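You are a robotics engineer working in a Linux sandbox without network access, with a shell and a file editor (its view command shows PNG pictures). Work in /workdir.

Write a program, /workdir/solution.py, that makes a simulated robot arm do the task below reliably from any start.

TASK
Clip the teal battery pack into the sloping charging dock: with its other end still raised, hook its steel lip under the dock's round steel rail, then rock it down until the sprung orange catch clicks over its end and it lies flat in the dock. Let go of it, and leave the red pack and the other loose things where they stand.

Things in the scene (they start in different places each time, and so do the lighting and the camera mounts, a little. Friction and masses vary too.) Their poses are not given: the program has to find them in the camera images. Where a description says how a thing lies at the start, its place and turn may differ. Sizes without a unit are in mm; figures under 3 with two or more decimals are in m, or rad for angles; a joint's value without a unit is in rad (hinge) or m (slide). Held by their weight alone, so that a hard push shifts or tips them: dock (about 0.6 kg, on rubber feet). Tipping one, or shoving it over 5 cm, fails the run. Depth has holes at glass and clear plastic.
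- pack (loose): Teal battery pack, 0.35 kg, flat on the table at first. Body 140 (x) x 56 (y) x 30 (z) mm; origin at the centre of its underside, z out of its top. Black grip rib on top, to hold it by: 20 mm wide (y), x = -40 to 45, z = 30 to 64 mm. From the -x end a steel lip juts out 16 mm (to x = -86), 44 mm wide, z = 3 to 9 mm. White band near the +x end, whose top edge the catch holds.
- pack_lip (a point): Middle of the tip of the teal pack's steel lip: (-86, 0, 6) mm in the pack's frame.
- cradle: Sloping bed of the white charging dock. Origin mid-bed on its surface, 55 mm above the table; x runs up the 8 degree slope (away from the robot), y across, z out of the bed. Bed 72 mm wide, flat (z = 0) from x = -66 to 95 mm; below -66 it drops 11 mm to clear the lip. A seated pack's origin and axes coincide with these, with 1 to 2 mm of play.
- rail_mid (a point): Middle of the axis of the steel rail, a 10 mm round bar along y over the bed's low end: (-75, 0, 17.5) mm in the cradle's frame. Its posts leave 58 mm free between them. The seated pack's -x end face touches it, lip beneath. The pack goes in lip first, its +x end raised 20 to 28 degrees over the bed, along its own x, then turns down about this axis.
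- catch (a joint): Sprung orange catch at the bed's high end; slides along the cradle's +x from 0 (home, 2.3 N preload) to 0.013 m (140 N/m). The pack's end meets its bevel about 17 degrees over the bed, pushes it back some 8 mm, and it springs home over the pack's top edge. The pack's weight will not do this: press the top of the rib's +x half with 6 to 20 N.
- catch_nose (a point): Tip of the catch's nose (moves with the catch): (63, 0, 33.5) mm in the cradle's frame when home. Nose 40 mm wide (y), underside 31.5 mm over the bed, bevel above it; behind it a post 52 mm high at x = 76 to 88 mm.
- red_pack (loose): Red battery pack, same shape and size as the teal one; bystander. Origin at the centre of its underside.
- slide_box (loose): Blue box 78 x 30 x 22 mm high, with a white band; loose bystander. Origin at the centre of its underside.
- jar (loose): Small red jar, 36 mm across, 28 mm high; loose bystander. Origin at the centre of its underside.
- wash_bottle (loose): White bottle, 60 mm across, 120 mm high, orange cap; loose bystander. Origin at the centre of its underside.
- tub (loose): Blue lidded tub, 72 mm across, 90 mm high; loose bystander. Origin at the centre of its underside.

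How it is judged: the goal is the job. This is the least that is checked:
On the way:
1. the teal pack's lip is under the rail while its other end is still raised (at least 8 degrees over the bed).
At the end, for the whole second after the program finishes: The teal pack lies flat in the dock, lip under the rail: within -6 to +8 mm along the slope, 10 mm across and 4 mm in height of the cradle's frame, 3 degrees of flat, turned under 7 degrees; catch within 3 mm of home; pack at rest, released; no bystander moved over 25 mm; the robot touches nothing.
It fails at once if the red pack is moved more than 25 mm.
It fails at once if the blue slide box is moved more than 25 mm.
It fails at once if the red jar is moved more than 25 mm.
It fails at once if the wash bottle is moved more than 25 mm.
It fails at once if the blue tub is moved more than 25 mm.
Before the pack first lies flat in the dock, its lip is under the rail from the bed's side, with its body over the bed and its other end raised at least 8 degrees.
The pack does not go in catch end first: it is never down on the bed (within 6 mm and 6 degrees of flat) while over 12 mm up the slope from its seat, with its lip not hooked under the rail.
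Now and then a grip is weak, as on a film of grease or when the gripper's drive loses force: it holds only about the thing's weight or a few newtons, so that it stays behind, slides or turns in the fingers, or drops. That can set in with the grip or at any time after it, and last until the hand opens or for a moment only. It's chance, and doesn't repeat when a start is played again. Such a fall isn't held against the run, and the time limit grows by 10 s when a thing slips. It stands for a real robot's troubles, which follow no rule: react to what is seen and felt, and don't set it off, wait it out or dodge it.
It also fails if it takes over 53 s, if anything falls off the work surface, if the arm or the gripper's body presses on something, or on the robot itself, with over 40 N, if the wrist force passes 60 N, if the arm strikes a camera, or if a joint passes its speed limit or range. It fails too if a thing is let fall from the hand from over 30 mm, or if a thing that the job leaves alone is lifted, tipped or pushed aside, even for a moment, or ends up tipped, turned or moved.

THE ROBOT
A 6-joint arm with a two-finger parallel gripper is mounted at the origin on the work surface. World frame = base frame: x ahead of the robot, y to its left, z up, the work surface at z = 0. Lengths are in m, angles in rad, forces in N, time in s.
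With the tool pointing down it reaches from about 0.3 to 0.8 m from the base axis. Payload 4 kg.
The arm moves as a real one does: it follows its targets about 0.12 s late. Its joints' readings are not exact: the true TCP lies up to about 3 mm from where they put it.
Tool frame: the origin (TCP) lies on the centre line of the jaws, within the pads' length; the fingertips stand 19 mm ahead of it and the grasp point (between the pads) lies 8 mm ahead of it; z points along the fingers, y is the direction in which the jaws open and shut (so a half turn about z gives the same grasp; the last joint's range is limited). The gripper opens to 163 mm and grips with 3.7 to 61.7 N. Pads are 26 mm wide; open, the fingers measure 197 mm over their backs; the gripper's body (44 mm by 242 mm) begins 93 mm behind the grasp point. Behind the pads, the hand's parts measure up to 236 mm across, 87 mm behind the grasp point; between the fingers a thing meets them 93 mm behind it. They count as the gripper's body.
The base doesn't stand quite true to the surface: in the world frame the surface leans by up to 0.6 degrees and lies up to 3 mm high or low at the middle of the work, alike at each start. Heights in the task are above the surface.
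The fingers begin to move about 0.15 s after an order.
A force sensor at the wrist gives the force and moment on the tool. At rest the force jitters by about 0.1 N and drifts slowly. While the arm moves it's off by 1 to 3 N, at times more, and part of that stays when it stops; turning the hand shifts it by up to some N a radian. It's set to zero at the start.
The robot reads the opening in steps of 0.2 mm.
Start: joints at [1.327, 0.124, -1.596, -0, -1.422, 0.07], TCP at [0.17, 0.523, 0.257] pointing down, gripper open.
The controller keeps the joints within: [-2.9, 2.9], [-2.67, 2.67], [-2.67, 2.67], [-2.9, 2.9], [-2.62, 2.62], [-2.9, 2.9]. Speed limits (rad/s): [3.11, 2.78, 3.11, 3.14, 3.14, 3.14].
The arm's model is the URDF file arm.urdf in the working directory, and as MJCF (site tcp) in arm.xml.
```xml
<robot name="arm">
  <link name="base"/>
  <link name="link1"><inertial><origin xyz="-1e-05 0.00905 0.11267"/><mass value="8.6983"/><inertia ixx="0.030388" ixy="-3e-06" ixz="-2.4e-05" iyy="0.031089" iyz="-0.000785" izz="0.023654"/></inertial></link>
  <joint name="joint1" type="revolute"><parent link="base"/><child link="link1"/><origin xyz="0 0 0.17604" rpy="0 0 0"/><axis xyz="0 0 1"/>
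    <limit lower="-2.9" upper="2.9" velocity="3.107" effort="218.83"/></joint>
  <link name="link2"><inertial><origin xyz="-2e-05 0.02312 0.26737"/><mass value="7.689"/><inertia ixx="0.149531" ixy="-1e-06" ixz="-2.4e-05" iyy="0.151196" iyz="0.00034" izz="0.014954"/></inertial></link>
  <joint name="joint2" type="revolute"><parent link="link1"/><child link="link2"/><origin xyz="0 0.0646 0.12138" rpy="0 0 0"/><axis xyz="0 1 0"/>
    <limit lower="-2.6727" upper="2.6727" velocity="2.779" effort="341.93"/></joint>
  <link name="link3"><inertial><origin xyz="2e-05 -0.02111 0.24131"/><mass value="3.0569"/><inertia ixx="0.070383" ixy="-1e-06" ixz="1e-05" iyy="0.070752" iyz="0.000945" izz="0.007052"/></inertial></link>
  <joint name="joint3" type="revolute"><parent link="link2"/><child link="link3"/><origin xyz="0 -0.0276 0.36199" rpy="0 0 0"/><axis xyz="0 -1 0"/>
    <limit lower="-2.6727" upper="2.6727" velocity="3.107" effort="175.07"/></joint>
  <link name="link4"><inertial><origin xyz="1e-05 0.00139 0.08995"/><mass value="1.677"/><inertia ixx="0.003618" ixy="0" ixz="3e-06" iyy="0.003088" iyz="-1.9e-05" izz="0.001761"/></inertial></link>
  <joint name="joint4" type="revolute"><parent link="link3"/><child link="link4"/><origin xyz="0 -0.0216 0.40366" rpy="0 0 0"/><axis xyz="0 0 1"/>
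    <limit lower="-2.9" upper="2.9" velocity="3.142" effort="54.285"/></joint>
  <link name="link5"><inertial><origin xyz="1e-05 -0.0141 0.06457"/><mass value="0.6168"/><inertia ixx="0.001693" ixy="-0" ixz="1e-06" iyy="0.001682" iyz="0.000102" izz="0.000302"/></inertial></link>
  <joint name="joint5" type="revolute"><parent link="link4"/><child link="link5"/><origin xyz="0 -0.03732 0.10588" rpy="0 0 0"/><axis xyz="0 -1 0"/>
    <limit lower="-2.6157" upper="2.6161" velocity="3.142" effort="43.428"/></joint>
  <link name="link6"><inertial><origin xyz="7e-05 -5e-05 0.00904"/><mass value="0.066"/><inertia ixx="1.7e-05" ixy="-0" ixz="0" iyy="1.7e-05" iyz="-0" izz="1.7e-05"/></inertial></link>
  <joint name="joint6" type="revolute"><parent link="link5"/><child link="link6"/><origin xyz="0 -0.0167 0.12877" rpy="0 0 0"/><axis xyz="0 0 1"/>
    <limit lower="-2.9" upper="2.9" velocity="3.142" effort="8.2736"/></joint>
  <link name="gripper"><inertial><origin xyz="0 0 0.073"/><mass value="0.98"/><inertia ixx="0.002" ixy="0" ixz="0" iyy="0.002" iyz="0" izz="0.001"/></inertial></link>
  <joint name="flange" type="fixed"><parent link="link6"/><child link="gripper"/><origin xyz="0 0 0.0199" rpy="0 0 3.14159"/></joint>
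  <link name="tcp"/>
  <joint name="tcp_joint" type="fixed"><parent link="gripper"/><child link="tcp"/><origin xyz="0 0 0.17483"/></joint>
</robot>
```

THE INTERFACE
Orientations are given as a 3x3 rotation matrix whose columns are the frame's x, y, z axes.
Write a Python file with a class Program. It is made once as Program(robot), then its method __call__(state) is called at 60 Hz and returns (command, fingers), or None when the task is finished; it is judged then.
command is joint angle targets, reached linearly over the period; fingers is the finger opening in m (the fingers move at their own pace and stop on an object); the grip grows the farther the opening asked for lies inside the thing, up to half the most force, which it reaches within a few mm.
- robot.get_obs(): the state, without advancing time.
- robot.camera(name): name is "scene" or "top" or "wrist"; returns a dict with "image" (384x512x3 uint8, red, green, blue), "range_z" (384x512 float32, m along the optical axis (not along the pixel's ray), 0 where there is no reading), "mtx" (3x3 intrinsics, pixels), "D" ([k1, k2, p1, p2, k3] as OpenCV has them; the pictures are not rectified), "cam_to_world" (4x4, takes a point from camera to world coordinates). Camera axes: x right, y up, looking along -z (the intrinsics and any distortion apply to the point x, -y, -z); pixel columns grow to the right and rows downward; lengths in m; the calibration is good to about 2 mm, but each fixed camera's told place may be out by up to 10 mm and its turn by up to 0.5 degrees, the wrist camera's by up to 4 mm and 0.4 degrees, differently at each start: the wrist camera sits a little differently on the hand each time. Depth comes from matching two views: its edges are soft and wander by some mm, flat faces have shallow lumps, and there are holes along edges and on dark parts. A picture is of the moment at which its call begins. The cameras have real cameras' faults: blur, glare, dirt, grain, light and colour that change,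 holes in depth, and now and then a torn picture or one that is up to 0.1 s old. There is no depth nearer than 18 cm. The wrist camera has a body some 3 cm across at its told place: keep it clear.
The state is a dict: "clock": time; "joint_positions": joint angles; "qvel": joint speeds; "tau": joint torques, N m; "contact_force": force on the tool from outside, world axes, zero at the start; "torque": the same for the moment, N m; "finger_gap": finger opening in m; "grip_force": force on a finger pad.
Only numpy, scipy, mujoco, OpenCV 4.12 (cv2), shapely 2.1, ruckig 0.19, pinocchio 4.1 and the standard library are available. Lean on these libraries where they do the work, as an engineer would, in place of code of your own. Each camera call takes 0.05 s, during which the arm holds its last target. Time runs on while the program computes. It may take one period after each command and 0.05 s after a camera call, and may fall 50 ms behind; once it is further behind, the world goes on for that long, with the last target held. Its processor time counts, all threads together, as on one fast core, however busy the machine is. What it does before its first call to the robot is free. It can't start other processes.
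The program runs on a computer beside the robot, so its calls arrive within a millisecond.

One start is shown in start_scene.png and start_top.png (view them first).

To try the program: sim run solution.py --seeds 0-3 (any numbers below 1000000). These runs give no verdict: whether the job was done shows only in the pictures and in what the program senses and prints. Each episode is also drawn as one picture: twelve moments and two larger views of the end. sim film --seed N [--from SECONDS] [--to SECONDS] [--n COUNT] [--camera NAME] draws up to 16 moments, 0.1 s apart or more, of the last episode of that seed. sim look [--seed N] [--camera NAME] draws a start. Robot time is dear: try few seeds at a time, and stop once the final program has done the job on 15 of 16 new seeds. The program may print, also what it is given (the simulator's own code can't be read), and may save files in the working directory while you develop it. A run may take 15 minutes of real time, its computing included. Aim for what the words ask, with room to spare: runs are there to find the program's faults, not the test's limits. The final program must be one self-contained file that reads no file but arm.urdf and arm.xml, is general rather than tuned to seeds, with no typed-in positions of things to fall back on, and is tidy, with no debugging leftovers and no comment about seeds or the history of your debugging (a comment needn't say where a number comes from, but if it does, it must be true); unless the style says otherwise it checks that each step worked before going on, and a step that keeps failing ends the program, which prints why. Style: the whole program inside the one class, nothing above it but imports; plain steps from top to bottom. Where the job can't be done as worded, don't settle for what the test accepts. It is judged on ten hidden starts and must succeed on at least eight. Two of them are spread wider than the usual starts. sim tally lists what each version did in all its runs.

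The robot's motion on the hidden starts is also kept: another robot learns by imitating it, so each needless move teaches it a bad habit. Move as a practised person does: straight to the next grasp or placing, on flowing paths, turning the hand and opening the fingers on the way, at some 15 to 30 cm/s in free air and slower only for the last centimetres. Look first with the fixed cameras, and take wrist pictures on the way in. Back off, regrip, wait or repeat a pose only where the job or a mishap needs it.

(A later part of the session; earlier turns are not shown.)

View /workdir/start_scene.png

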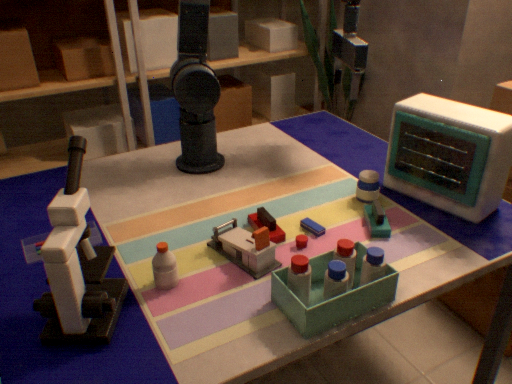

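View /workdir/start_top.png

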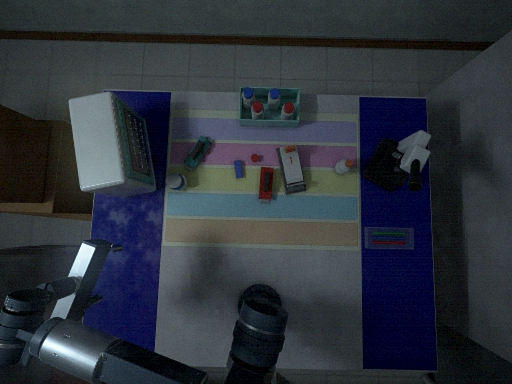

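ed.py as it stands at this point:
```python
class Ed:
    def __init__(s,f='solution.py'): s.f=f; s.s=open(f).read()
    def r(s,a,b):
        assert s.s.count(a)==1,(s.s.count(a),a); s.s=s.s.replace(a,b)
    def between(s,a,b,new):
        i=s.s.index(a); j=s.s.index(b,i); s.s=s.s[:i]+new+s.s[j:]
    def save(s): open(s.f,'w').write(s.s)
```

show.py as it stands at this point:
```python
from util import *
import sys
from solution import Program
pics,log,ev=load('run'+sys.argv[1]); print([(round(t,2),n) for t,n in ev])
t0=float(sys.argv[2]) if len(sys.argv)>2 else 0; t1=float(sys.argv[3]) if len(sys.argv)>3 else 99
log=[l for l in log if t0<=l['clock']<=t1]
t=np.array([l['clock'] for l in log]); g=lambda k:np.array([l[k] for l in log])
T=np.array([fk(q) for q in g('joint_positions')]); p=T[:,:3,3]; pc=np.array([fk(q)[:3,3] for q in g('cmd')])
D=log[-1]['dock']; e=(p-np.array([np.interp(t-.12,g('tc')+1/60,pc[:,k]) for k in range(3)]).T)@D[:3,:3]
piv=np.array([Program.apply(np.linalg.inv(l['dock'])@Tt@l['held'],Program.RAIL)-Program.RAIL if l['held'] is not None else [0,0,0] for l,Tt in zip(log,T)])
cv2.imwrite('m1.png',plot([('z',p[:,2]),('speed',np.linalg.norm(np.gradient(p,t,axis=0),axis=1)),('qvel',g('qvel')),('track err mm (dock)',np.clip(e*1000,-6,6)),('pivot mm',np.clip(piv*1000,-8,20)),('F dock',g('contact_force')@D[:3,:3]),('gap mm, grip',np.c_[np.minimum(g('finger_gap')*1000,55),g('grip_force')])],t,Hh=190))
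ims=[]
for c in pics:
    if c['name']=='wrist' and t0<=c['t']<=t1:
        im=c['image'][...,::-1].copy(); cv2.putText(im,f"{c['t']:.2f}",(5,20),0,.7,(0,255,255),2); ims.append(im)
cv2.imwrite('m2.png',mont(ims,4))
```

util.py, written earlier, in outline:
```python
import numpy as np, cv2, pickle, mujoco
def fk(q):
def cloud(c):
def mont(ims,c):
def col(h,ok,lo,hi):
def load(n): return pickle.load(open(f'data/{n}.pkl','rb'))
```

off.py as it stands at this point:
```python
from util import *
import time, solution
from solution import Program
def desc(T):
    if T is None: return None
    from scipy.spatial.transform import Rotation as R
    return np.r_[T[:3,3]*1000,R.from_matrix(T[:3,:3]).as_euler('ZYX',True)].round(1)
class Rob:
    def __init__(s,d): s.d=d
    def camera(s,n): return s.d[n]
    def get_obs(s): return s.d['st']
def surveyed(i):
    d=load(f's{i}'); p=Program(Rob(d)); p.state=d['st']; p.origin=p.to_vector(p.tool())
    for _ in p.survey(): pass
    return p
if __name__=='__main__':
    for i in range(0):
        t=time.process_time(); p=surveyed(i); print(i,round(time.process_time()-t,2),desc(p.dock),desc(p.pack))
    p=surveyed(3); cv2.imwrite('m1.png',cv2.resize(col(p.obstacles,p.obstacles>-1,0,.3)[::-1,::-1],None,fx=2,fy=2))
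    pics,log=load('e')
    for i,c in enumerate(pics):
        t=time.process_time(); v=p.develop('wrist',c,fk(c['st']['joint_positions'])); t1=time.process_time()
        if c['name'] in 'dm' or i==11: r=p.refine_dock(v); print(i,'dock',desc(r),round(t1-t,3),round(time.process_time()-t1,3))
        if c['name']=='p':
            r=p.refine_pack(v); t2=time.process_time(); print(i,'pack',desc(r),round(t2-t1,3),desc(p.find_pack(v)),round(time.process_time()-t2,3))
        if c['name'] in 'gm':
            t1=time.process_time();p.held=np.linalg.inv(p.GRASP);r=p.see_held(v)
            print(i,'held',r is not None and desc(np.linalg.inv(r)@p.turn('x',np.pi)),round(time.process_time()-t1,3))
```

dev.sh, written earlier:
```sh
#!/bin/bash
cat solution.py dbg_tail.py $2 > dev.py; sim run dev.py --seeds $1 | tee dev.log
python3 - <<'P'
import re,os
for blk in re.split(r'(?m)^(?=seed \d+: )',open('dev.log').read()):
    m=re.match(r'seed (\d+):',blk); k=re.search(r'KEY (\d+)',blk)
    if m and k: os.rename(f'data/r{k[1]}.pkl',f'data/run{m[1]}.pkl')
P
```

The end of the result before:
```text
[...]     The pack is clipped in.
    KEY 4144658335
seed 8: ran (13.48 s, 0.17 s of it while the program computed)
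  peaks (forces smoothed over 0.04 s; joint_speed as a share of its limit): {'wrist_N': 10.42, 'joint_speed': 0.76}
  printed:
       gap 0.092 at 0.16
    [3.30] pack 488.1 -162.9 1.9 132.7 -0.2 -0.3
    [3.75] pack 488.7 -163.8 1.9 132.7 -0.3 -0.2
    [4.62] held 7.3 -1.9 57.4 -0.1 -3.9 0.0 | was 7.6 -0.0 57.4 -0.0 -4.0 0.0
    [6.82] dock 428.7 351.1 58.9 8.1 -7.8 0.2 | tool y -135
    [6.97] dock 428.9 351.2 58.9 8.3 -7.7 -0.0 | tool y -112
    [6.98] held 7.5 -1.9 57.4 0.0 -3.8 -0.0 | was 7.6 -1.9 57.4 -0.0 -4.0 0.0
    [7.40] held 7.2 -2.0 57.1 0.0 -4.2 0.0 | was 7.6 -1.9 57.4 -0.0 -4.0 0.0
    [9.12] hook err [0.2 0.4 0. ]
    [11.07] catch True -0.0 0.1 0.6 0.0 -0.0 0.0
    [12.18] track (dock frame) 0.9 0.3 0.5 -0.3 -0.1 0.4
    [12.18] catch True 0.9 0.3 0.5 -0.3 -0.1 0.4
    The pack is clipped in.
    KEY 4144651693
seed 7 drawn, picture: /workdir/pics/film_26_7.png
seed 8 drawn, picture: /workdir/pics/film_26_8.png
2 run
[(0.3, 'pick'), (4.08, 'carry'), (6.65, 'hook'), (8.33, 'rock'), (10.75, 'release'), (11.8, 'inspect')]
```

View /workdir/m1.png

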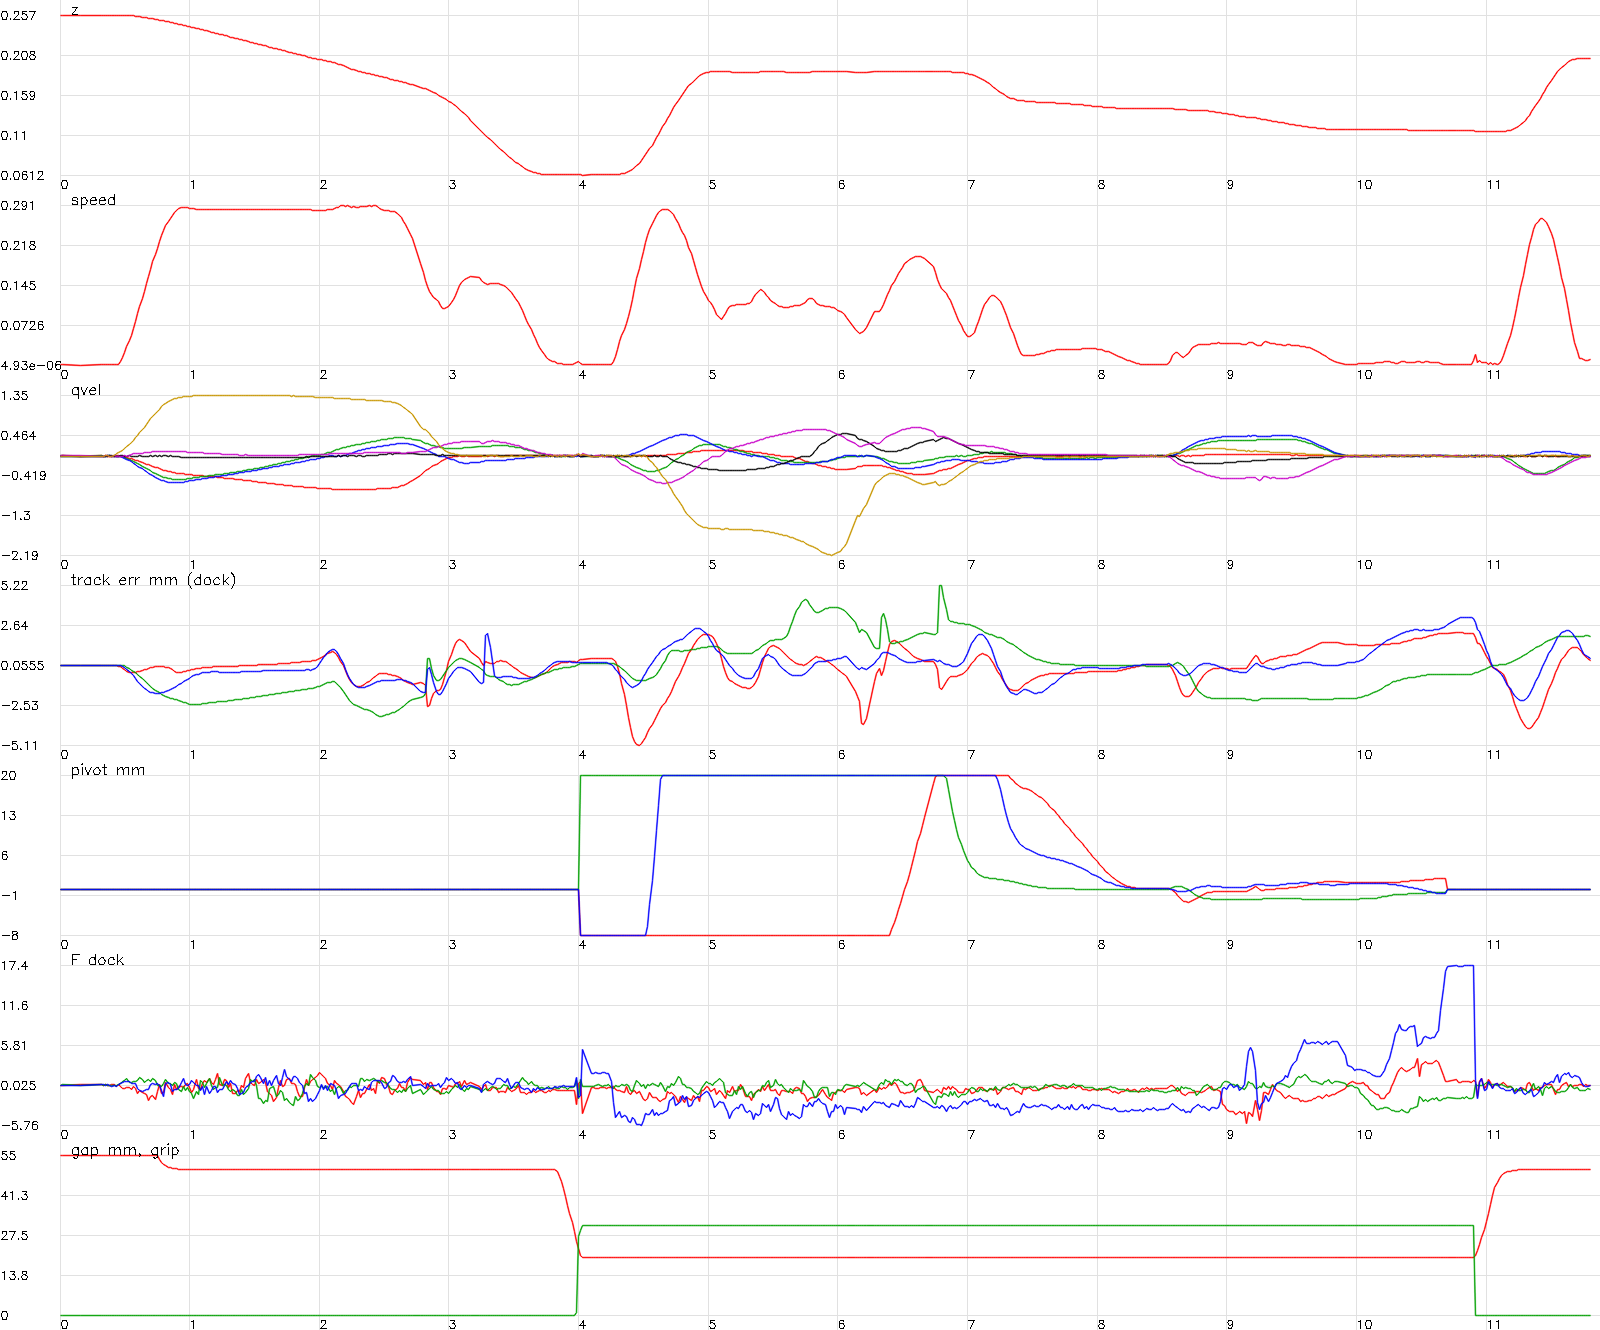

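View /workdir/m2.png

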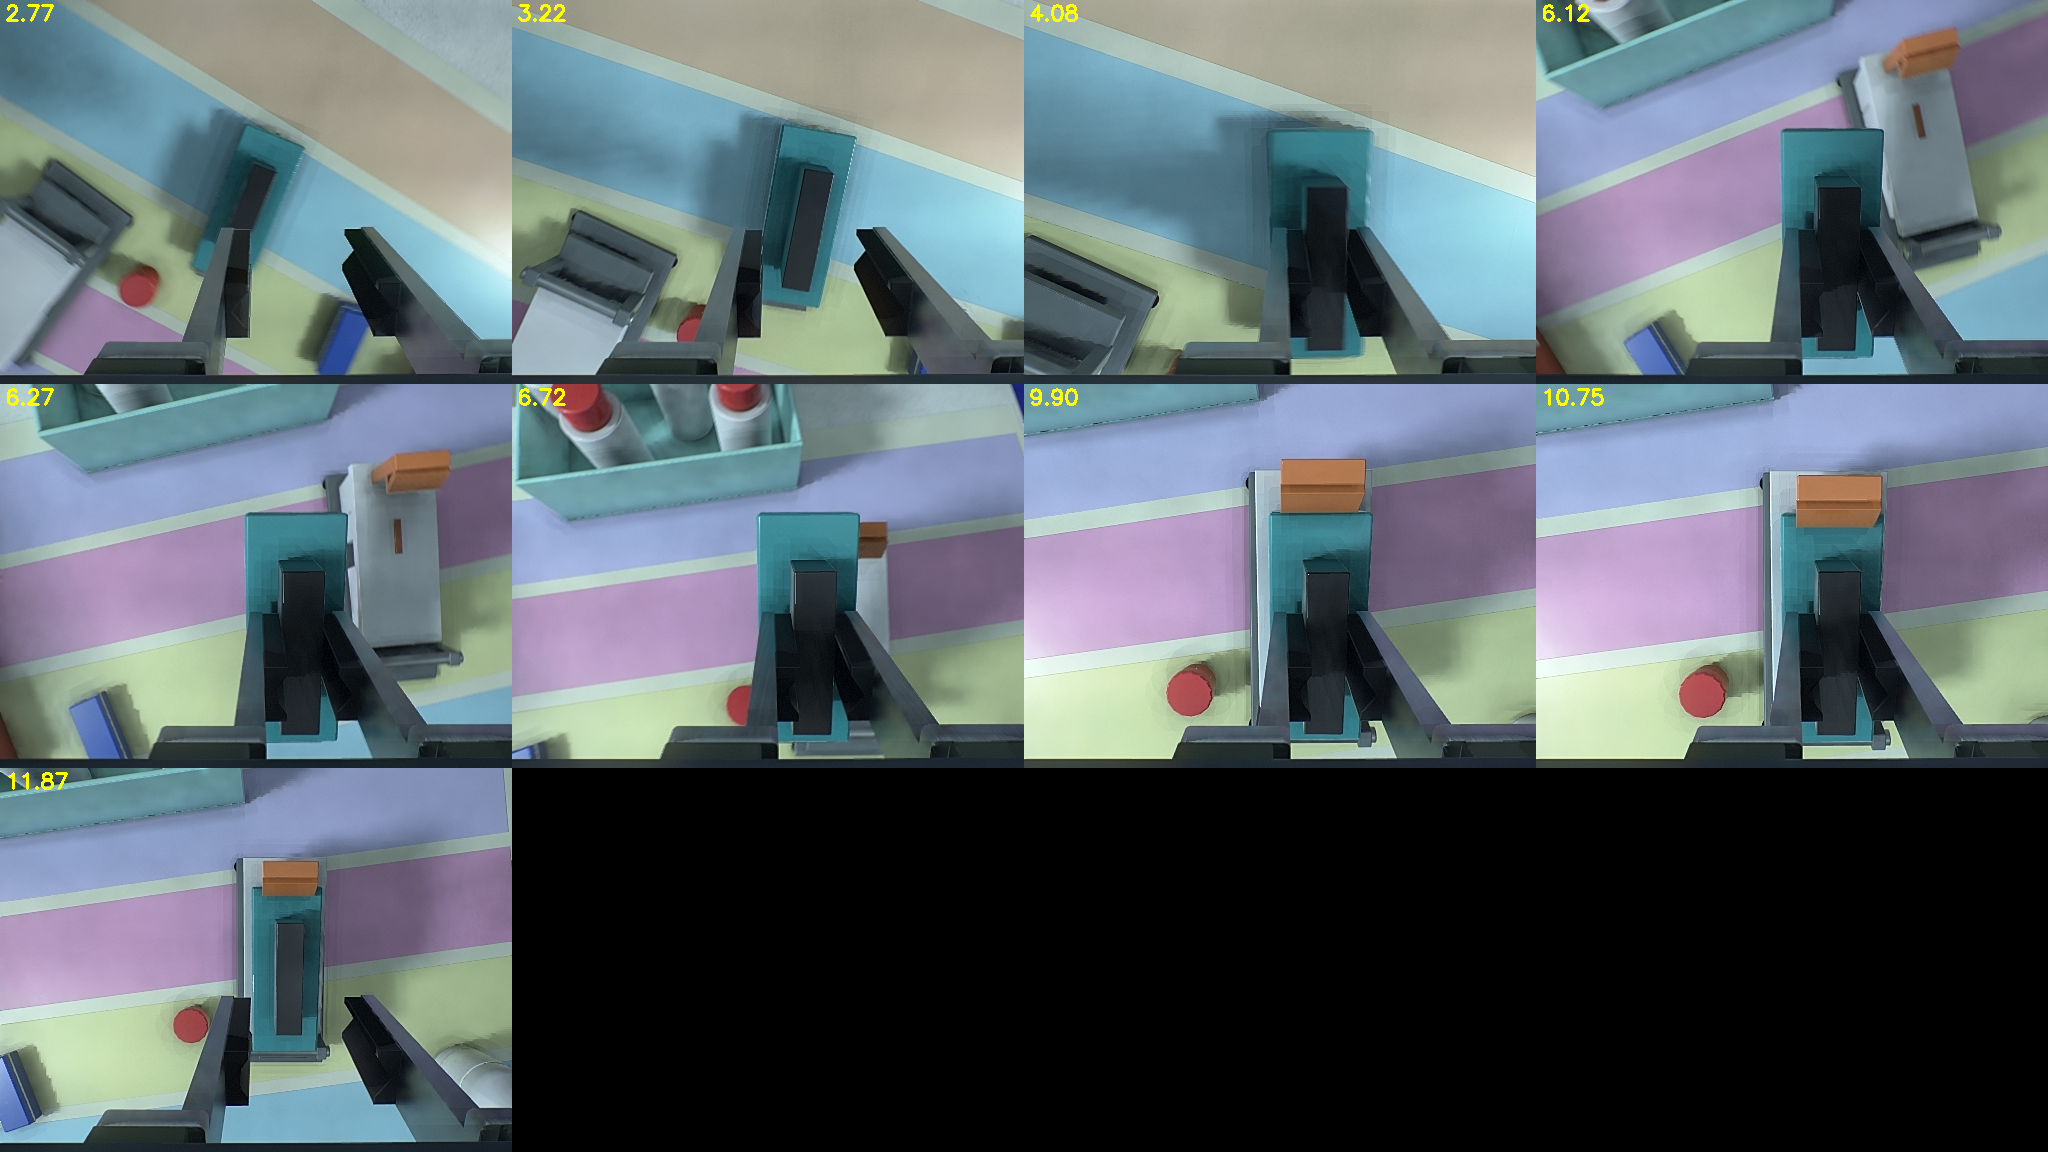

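```bash
cd /workdir; python3 - <<'E'
from ed import Ed
e=Ed()
e.r('''            self.held[1, 3] = self.apply(seen, top)[1]
''','''            self.held[:2, 3] += (self.apply(seen, top) - self.apply(self.held, top))[:2]
''')
e.r("offset @ along, 0.001","offset @ along, 0.0")
e.r("for press in (7, 16):","for press in (11, 16):")
e.r("push @ normal - 12, 0)","push @ normal - 13, 0)")
e.r("self.stroke(self.hooking(up=up), start","self.stroke(self.hooking(back=-0.0005, up=up), start")
e.save()
E
./dev.sh 0-2 | grep -v drawn; ./dev.sh 9-12 | grep -v drawn
```

```text
seed 0: ran (12.85 s, 0.15 s of it while the program computed)
  peaks (forces smoothed over 0.04 s; joint_speed as a share of its limit): {'wrist_N': 7.63, 'joint_speed': 0.75}
  printed:
       gap 0.083 at 0.15
    [2.62] pack 566.3 113.0 2.7 174.0 -0.3 0.1
    [3.07] pack 566.0 113.5 2.5 174.1 -0.2 0.1
    [3.93] held 7.6 0.4 57.3 0.0 -3.8 -0.0 | was 7.8 -0.0 57.3 -0.0 -4.0 0.0
    [6.10] dock 518.9 -183.0 55.6 -13.2 -7.6 0.6 | tool y 121
    [6.25] dock 519.2 -182.8 55.7 -13.2 -7.6 0.7 | tool y 110
    [6.27] held 7.9 0.3 57.5 -0.0 -3.8 -0.0 | was 7.5 0.4 57.2 -0.0 -4.0 0.0
    [6.68] held 8.0 0.4 57.5 -0.0 -3.7 -0.0 | was 7.5 0.4 57.2 -0.0 -4.0 0.0
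    [8.40] hook err [-0.  -0.   0.1]
    [10.43] catch True 0.1 -0.1 -0.5 -0.0 -0.0 -0.0
    [11.55] track (dock frame) -0.6 0.7 1.1 0.1 -0.1 0.1
    [11.55] catch True -0.6 0.7 1.1 0.1 -0.1 0.1
    The pack is clipped in.
    KEY 4171708204
seed 1: ran (13.31 s, 0.16 s of it while the program computed)
  peaks (forces smoothed over 0.04 s; joint_speed as a share of its limit): {'wrist_N': 18.66, 'joint_speed': 0.76}
  printed:
       gap 0.092 at 0.16
    [3.33] pack 572.0 -141.8 1.4 -158.4 0.0 -0.3
    [3.77] pack 571.0 -142.3 1.3 -158.4 0.0 -0.2
    [4.64] held 8.5 -3.3 57.7 -0.1 -3.1 -0.0 | was 8.0 -0.0 57.1 -0.0 -4.0 0.0
    [6.81] dock 537.1 -7.9 57.5 12.7 -7.8 0.4 | tool y -111
    [6.96] dock 535.7 -8.8 57.2 13.2 -7.8 0.2 | tool y -109
    [6.97] held 8.5 -3.6 57.4 -0.0 -3.6 -0.0 | was 8.1 -3.4 57.1 -0.0 -4.0 0.0
    [7.39] held 8.1 -3.7 57.1 -0.1 -4.1 -0.0 | was 8.1 -3.4 57.1 -0.0 -4.0 0.0
    [8.96] hook err [-0.3 -0.   0. ]
    [10.89] catch True -0.3 -0.2 -0.2 -0.0 -0.1 -0.0
    [12.01] track (dock frame) 1.3 0.0 0.0 0.5 0.2 0.3
    [12.01] catch True 1.3 0.0 0.0 0.5 0.2 0.3
    The pack is clipped in.
    KEY 4171711211
seed 2: ran (11.39 s, 0.16 s of it while the program computed)
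  peaks (forces smoothed over 0.04 s; joint_speed as a share of its limit): {'wrist_N': 9.71, 'joint_speed': 0.7}
  printed:
       gap 0.092 at 0.16
    [2.86] pack 533.2 17.7 1.2 19.0 0.1 0.2
    [3.31] pack 533.8 17.8 1.0 18.8 0.1 0.2
    [4.17] held 8.7 -0.1 57.7 -0.0 -3.9 -0.0 | was 8.4 -0.0 57.4 -0.0 -4.0 0.0
    [5.11] dock 616.7 198.4 56.1 -11.8 -7.7 0.2 | tool y -139
    [5.26] dock 616.9 199.2 55.8 -11.6 -7.7 -0.1 | tool y -114
    [5.28] held 8.8 -0.1 57.6 0.0 -3.8 -0.0 | was 8.6 -0.1 57.4 -0.0 -4.0 0.0
    [5.69] held 9.0 -0.1 57.5 -0.0 -4.0 -0.0 | was 8.6 -0.1 57.4 -0.0 -4.0 0.0
    [7.41] hook err [0.2 0.1 0.2]
    [8.97] catch True -0.2 1.7 0.5 0.1 -0.3 0.1
    [10.09] track (dock frame) -0.1 1.2 0.5 -0.2 0.1 0.0
    [10.09] catch True -0.1 1.2 0.5 -0.2 0.1 0.0
    The pack is clipped in.
    KEY 4171708163
3 run
seed 9: ran (12.36 s, 0.16 s of it while the program computed)
  peaks (forces smoothed over 0.04 s; joint_speed as a share of its limit): {'wrist_N': 11.53, 'joint_speed': 0.58}
  printed:
       gap 0.092 at 0.16
    [2.92] pack 453.8 -67.4 2.4 170.4 -0.4 -0.4
    [3.38] pack 453.9 -67.4 2.6 170.5 -0.5 -0.3
    [4.26] held 5.6 0.9 57.0 0.0 -4.0 -0.0 | was 7.3 -0.0 57.3 -0.0 -3.9 0.0
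    [6.12] dock 416.3 -287.8 57.3 8.4 -8.2 0.5 | tool y 119
    [6.28] dock 416.6 -287.9 57.5 8.4 -8.2 0.4 | tool y 111
    [6.29] held 4.2 -4.8 58.1 -0.3 -4.6 0.0 | was 5.6 0.9 57.2 -0.0 -3.9 0.0
    [6.36] held 6.1 0.9 57.3 -0.0 -3.8 -0.0 | was 5.6 0.9 57.2 -0.0 -3.9 0.0
    [6.71] held 6.3 0.9 57.1 0.0 -4.0 -0.0 | was 5.6 0.9 57.2 -0.0 -3.9 0.0
    [8.38] hook err [-0.  -0.2  0. ]
    [9.94] catch True -0.9 0.1 0.3 -0.1 -0.2 0.0
    [11.06] track (dock frame) -0.1 -0.1 0.4 -0.0 0.2 0.1
    [11.06] catch True -0.1 -0.1 0.4 -0.0 0.2 0.1
    The pack is clipped in.
    KEY 4184609406
seed 10: ran (17.07 s, 0.15 s of it while the program computed)
  peaks (forces smoothed over 0.04 s; joint_speed as a share of its limit): {'wrist_N': 13.3, 'joint_speed': 0.72}
  printed:
       gap 0.092 at 0.16
    [3.10] pack 462.7 -104.0 -1.0 -89.0 0.3 0.1
    [3.55] pack 462.9 -104.7 -1.0 -89.4 0.3 0.0
    [4.42] held 6.6 -3.2 53.9 -0.1 -8.4 0.0 | was 8.1 -0.0 57.5 -0.0 -4.0 0.0
    4.9 s: the pack has left the fingers
    [6.45] track (dock frame) -19.1 215.3 -55.2 -76.5 1.6 -7.6
    [6.52] pack 462.0 -102.5 -1.1 -89.1 0.3 0.1
    [6.90] pack 461.6 -103.0 -1.0 -88.9 0.3 0.0
    [7.77] held 5.9 -3.3 53.5 -0.1 -8.6 0.0 | was 7.9 -0.0 57.3 -0.0 -4.0 0.0
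    [9.20] dock 427.3 -310.9 52.9 -9.7 -7.8 0.3 | tool y 122
    [9.35] dock 426.9 -311.3 52.9 -9.6 -7.8 0.5 | tool y 108
    [9.37] held 8.1 -3.6 57.4 -0.1 -3.6 -0.0 | was 7.9 -3.3 57.3 -0.0 -4.0 0.0
    [9.43] held 7.8 -3.4 57.3 -0.1 -3.8 -0.0 | was 7.9 -3.3 57.3 -0.0 -4.0 0.0
    9.4 s: the pack has shifted a little in the fingers
    [9.78] held 7.8 -3.5 57.4 -0.0 -3.8 -0.0 | was 10.1 -3.5 60.9 0.1 0.8 -0.0
    10.7 s: the lip did not pass under the rail
    [11.00] held 8.0 -3.5 57.3 -0.0 -3.7 -0.0 | was 10.1 -3.5 60.9 0.1 0.8 -0.0
    [12.10] hook err [-0.5 -0.  -2.5]
    [14.65] catch True 0.7 -0.4 -3.0 0.0 0.0 -0.0
    [15.77] track (dock frame) 2.2 -0.1 1.0 0.3 0.0 0.2
    [15.77] catch True 2.2 -0.1 1.0 0.3 0.0 0.2
    The pack is clipped in.
    KEY 4184701187
seed 11: ran (14.02 s, 0.21 s of it while the program computed)
  peaks (forces smoothed over 0.04 s; joint_speed as a share of its limit): {'wrist_N': 19.19, 'joint_speed': 0.45}
  printed:
       gap 0.092 at 0.16
    [3.84] pack 573.8 -295.9 -0.1 42.9 -0.0 0.1
    [4.29] pack 574.0 -295.5 -0.4 42.3 -0.0 0.1
    [5.16] held 7.6 0.7 58.1 0.0 -3.4 -0.0 | was 7.9 -0.0 57.1 -0.0 -4.0 0.0
    [7.72] dock 446.0 316.2 56.7 -13.8 -7.6 -0.1 | tool y -133
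    [7.88] dock 445.8 316.6 56.5 -13.3 -7.6 -0.3 | tool y -112
    [7.89] held 7.7 0.6 57.9 -0.0 -3.7 -0.0 | was 7.4 0.7 57.1 -0.0 -4.0 0.0
    [8.31] held 7.4 0.6 57.6 0.1 -4.1 -0.0 | was 7.4 0.7 57.1 -0.0 -4.0 0.0
    [9.99] hook err [-0.1  0.3  0.1]
    [11.56] catch True -0.4 1.0 1.4 0.1 -0.3 0.0
    [12.68] track (dock frame) -0.6 0.9 1.1 0.3 -0.1 0.3
    [12.68] catch True -0.6 0.9 1.1 0.3 -0.1 0.3
    The pack is clipped in.
    KEY 4184658391
seed 12: ran (12.63 s, 0.17 s of it while the program computed)
  peaks (forces smoothed over 0.04 s; joint_speed as a share of its limit): {'wrist_N': 15.31, 'joint_speed': 0.68}
  printed:
       gap 0.092 at 0.16
    [3.30] pack None
    [3.37] pack 583.9 -120.7 3.1 136.4 -0.3 0.1
    [3.75] pack 584.2 -120.7 3.1 136.6 -0.3 0.2
    [4.62] held 8.2 -1.0 57.3 -0.0 -3.7 0.0 | was 7.8 -0.0 57.2 -0.0 -4.0 0.0
    [6.52] dock 548.9 -281.4 57.7 -8.8 -7.7 0.6 | tool y 110
    [6.67] dock 549.4 -281.4 57.7 -8.8 -7.7 0.5 | tool y 106
    [6.68] held 8.3 -1.0 57.2 -0.0 -3.7 -0.0 | was 8.1 -1.0 57.2 -0.0 -4.0 0.0
    [7.10] held 8.7 -1.0 57.2 0.0 -3.8 -0.0 | was 8.1 -1.0 57.2 -0.0 -4.0 0.0
    [8.65] hook err [-0.  -0.1  0.1]
    [10.22] catch True -0.1 -1.7 0.5 -0.2 -0.3 0.0
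    [11.33] track (dock frame) 0.8 -1.2 0.6 -0.4 -0.1 -0.0
    [11.33] catch True 0.8 -1.2 0.6 -0.4 -0.1 -0.0
    The pack is clipped in.
    KEY 4184615401
4 run
```

```bash
cd /workdir; python3 show.py 10; cp data/run10.pkl data/slip10.pkl; python3 - <<'E'
from util import *
pics,log,ev=load('run10'); w=[c for c in pics if c['name']=='wrist']
ims=[]
for c in (w[2],w[7],load('run9')[0][6],load('run12')[0][2]):
    ims.append(np.vstack([c['image'][...,::-1],col(c['range_z'],c['range_z']>0,.17,.35)]))
cv2.imwrite('m2.png',np.hstack(ims))
E
```

View /workdir/m1.png

View /workdir/m2.png

```text
[(0.28, 'pick'), (4.42, 'carry'), (4.88, 'recover'), (5.27, 'release'), (6.38, 'inspect'), (6.45, 'pick'), (7.77, 'carry'), (9.72, 'hook'), (12.1, 'rock'), (14.65, 'release'), (15.7, 'inspect')]
```

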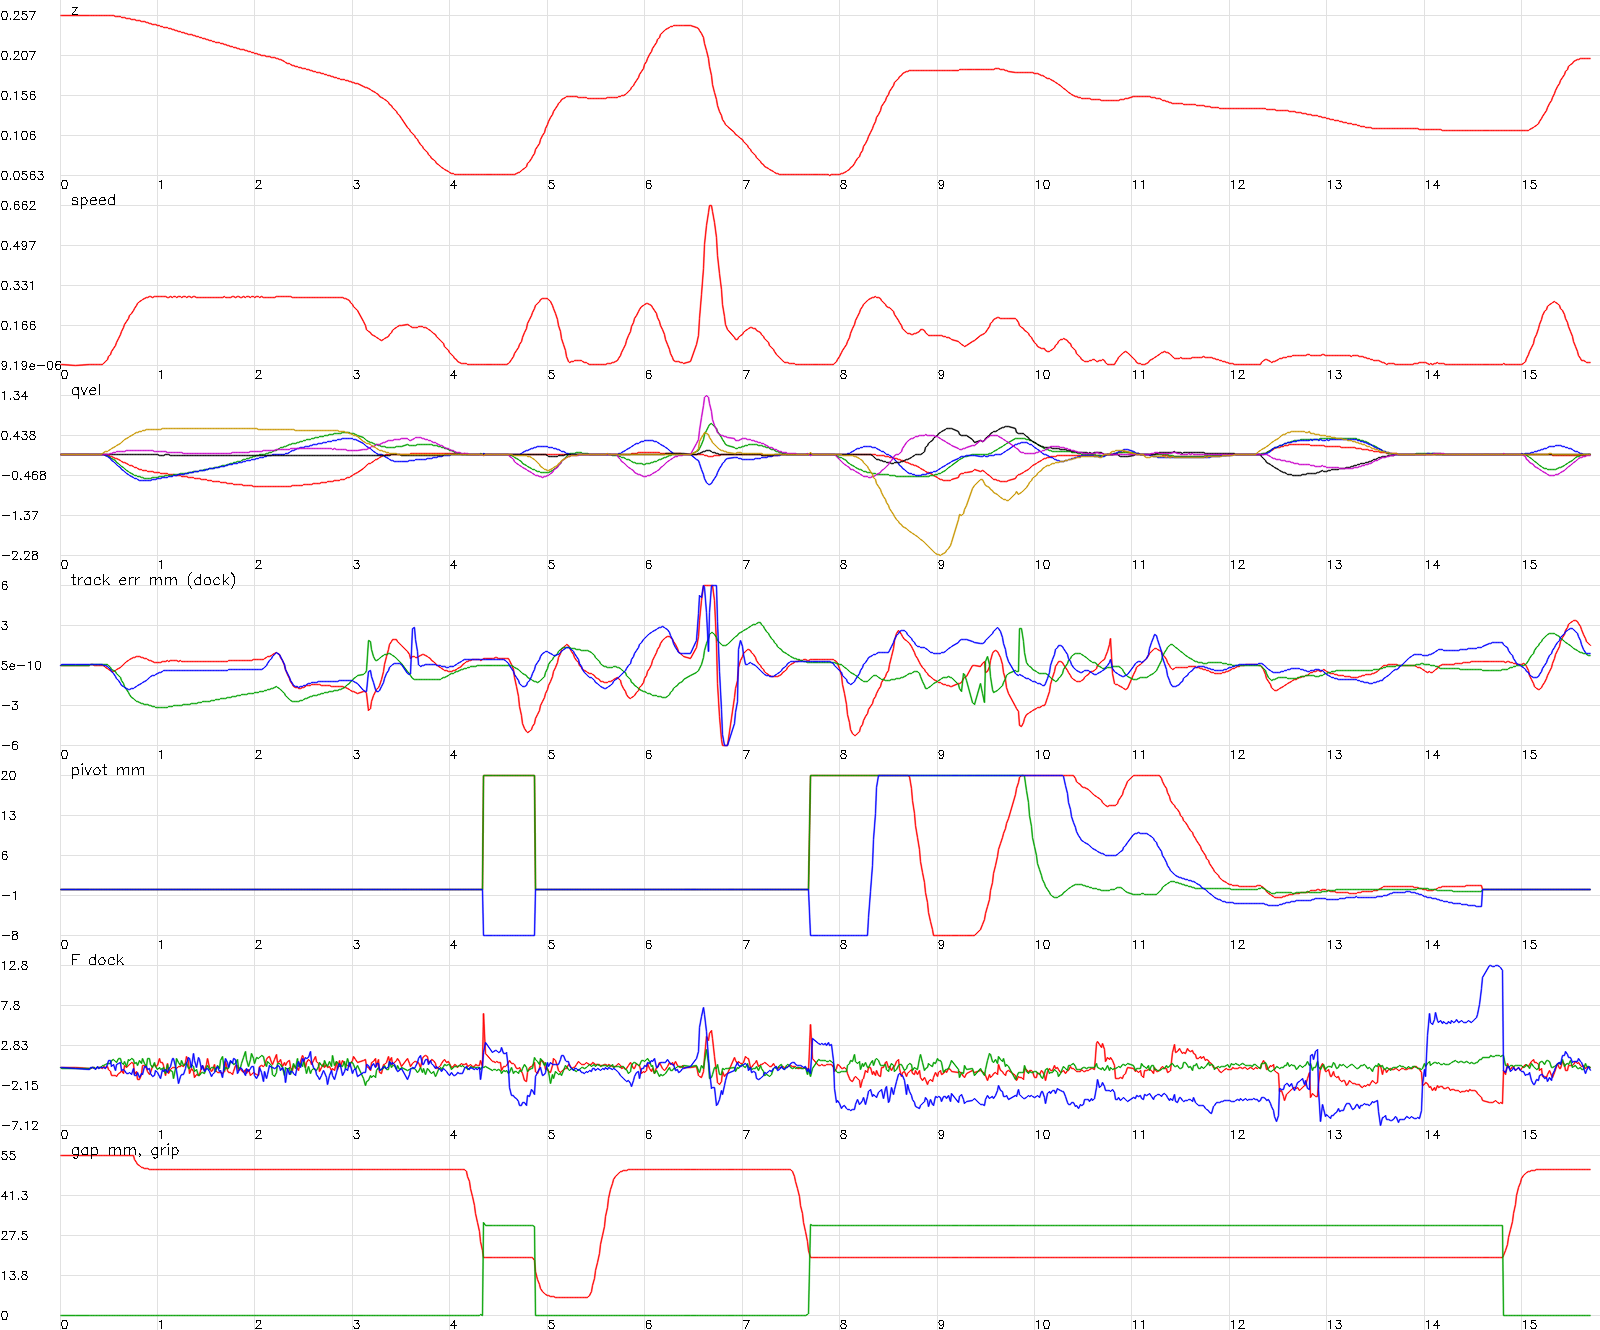

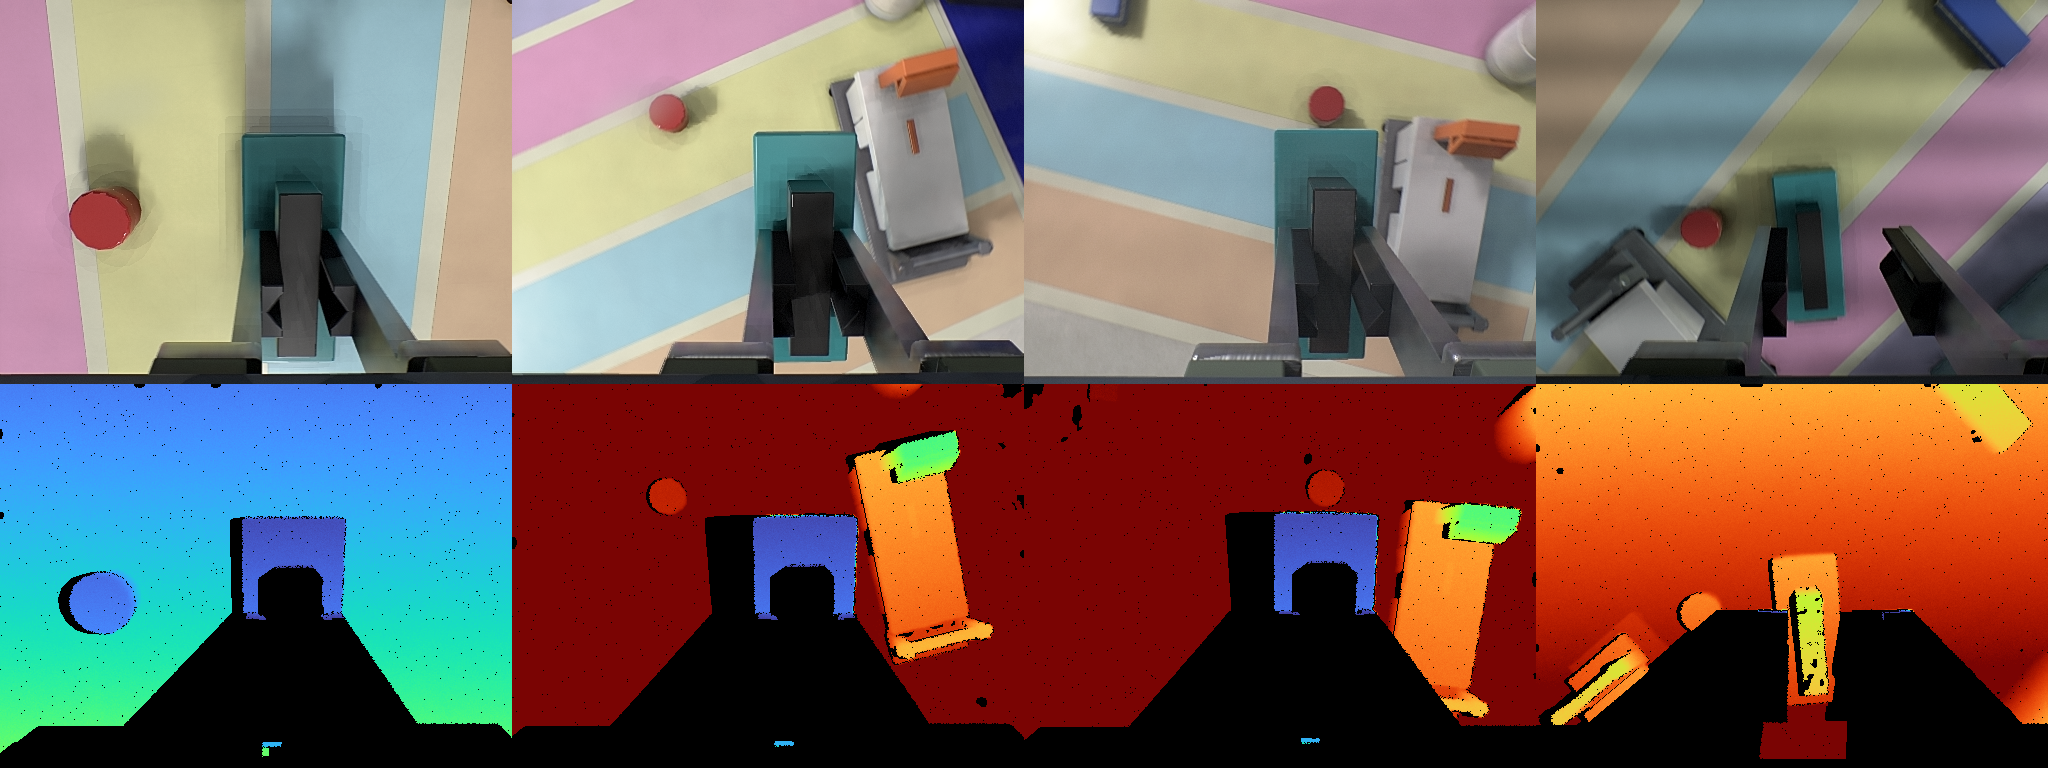

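```bash
cd /workdir; python3 - <<'E'
from util import *
for s in (0,1,2,3,7,8,9,10,11,12):
    pics,log,ev=load(f'run{s}')
    for c in pics:
        if c['name']=='wrist':
            m=(np.linalg.inv(c['tool'])@c['cam_to_world'])[:3,3]-[.0799,-.0222,-.1547]
            if abs(m).max()>.0003: print(s,round(c['t'],2),m*1000)
E
python3 - <<'E'
from ed import Ed
e=Ed()
e.r('''        if in_hand:
            xs = xs[xs > 0.027]
''','''        if in_hand:
            xs, face = xs[xs > 0.027], face[:, xs > 0.027]
''')
e.r('''        along = np.cross([0, 0, 1], out)
''','''        if in_hand:
            edge, out = edge[out[:, 0] >= 0], out[out[:, 0] >= 0]
        along = np.cross([0, 0, 1], out)
''')
e.r("np.full(len(points), 0.3)","np.full(len(points), 2.0 if in_hand else 0.3)")
e.r("(12 if in_hand else 30)","(12 if in_hand else 20)")
e.save()
E
cat > off2.py <<'E'
from off import *
import sys
for s in sys.argv[1:]:
    pics,log,ev=load(f'run{s}'); p=Program(None); out=[]
    for c in pics:
        if c['name']=='wrist' and c['held'] is not None:
            v=p.develop('wrist',c,c['tool']); p.held=np.linalg.inv(p.GRASP); r=p.see_held(v)
            out.append(None if r is None else desc(np.linalg.inv(r)@p.turn('x',np.pi))[[0,1,2,4]])
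    print(s,*out)
E
python3 off2.py 0 1 2 7 8 9 10 11 12
```

```text
1 12.01 [ 0.1838 -0.3684 -0.2506]
3 4.26 [ 0.0372 -0.8147 -6.4392]
3 7.12 [ 0.2873 16.0515  0.3742]
9 6.28 [ 1.9624 -5.1412  1.6432]
0 [ 7.2  0.4 56.9 -4.3] [ 7.1  0.1 56.7 -4.7] [ 7.2  0.2 56.7 -4.6] [ 7.1  0.3 56.7 -4.7] [16.9  0.4 55.1 -4.5]
1 [ 9.1 -3.4 56.6 -4.6] [ 9.3 -3.5 56.7 -4.2] [ 8.1 -3.5 56.1 -5.2] [ 8.  -3.5 56.1 -5.1] [15.4 -3.3 57.2 -3.8]
2 [ 8.5 -0.1 57.5 -4.1] [ 8.5 -0.1 57.  -4.6] [ 8.5 -0.2 56.8 -4.9] [ 8.4 -0.1 56.7 -4.8] [19.5  0.1 57.1 -4.8]
7 [ 5.4 -2.  56.9 -4.6] [ 5.4 -1.9 57.  -4.6] [ 5.6 -1.8 57.2 -4.4] [ 5.7 -1.7 57.2 -4.3] [ 6.4 -1.9 56.6 -3.7] [14.6 -1.9 57.  -4.7]
8 [ 7.4 -1.8 56.7 -4.6] [ 7.5 -1.9 56.6 -4.7] [ 7.5 -1.9 56.6 -4.8] [ 7.3 -1.9 57.3 -3.8] [17.9 -1.8 57.2 -3.9]
9 [ 5.9  0.9 57.4 -3.6] [ 5.9  0.9 57.  -4. ] [ 3.8 -4.9 57.5 -5.2] [ 6.   0.8 57.1 -4. ] [ 5.9  0.9 56.5 -4.7] [14.   0.9 56.7 -4.9]
10 [ 8.4 -3.1 56.5 -5. ] [ 7.6 -3.3 56.3 -5.2] [ 7.3 -3.5 56.6 -4.5] [ 7.9 -3.4 57.1 -3.9] [ 7.6 -3.2 56.9 -4.2] [ 7.6 -3.4 56.9 -4.3] [ 7.3 -3.4 56.7 -4.6] [24.6 -3.1 56.7  0.7]
11 [ 8.   0.7 57.2 -4.7] [ 7.5  0.6 57.  -4.8] [ 7.3  0.5 57.2 -4.4] [ 7.2  0.6 57.1 -4.6] [18.5  0.6 57.3 -4.9]
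12 [ 7.9 -0.9 56.9 -4.2] [ 8.4 -1.  56.3 -4.9] [ 8.2 -1.  56.3 -4.9] [ 8.3 -1.  56.3 -5. ] [16.1 -0.9 56.6 -4.8]
```

```bash
cd /workdir; python3 - <<'E'
from ed import Ed
e=Ed()
e.r('''            xs, face = xs[xs > 0.027], face[:, xs > 0.027]
''','''            # Only the front of the pack shows, and the rib blurs the depth next to it.
            xs = xs[xs > 0.027]
            face = face[(face[..., 0] > 0.03) & ((face[..., 0] > 0.053) | (np.abs(face[..., 1]) > 0.017))][None]
''')
e.save()
E
python3 off2.py 0 1 2 7 8 9 10 11 12; python3 - <<'E'
from off import *
ims=[]
for s in (1,2,8,10,12):
    pics,log,ev=load(f'run{s}'); p=Program(None); cs=[c for c in pics if c['name']=='wrist' and c['held'] is not None]
    for c in (cs[0],cs[2]):
        v=p.develop('wrist',c,c['tool']); L=p.apply(np.linalg.inv(c['tool']@c['held']),v.points)[110:240,230:370]
        ims.append(cv2.resize(col(np.nan_to_num(L[...,2]),np.isfinite(L[...,2]),.028,.032),None,fx=2.5,fy=2.5,interpolation=0))
cv2.imwrite('m1.png',mont(ims,5))
E
```

View /workdir/m1.png

```text
0 [ 7.1  0.4 56.9 -4.4] [ 7.4  0.1 56.9 -4.3] [ 7.1  0.2 56.6 -4.7] [ 7.1  0.3 56.6 -4.9] [15.3  0.4 55.7 -3.7]
1 [ 9.  -3.4 56.6 -4.6] [ 9.5 -3.5 56.9 -4.1] [ 7.9 -3.5 55.9 -5.5] [ 7.8 -3.6 55.7 -5.6] [15.4 -3.3 57.2 -3.8]
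2 [ 8.4 -0.2 57.3 -4.4] [ 8.3 -0.1 56.7 -4.9] [ 8.6 -0.1 56.7 -5. ] [ 8.4 -0.1 56.7 -4.9] [19.7  0.1 57.2 -4.6]
7 [ 5.4 -2.  56.8 -4.6] [ 5.6 -1.8 57.1 -4.5] [ 5.6 -1.8 57.2 -4.3] [ 5.3 -1.8 56.8 -4.7] [ 6.4 -1.8 56.7 -3.7] [13.7 -1.8 56.5 -5.4]
8 [ 7.  -1.9 56.2 -5.2] [ 7.4 -1.9 56.4 -4.9] [ 7.6 -1.9 56.5 -4.8] [ 7.6 -1.9 57.3 -3.8] [17.7 -1.8 57.1 -4.1]
9 [ 6.   0.9 57.5 -3.5] [ 5.9  0.9 56.9 -4.1] [ 4.  -4.9 57.8 -5. ] [ 6.   0.8 57.1 -4. ] [ 6.2  0.8 56.6 -4.5] [15.9  1.1 56.5 -4.9]
10 [ 8.3 -3.1 56.4 -5.2] [ 7.7 -3.4 56.3 -5.1] [ 7.2 -3.5 56.5 -4.7] [ 7.9 -3.4 57.1 -4. ] [ 7.5 -3.2 56.7 -4.4] [ 7.5 -3.4 56.9 -4.3] [ 7.2 -3.4 56.7 -4.6] [24.5 -3.1 56.7  0.6]
11 [ 7.5  0.7 56.8 -5.2] [ 7.6  0.6 57.  -4.8] [ 7.4  0.6 57.5 -4.2] [ 7.2  0.5 57.  -4.6] [18.3  0.6 57.1 -5.1]
12 [ 8.  -1.1 57.  -4.1] [ 8.4 -1.  56.2 -5.1] [ 7.8 -1.1 55.7 -5.6] [ 8.3 -1.  56.2 -5.1] [16.  -0.9 56.5 -4.7]
```

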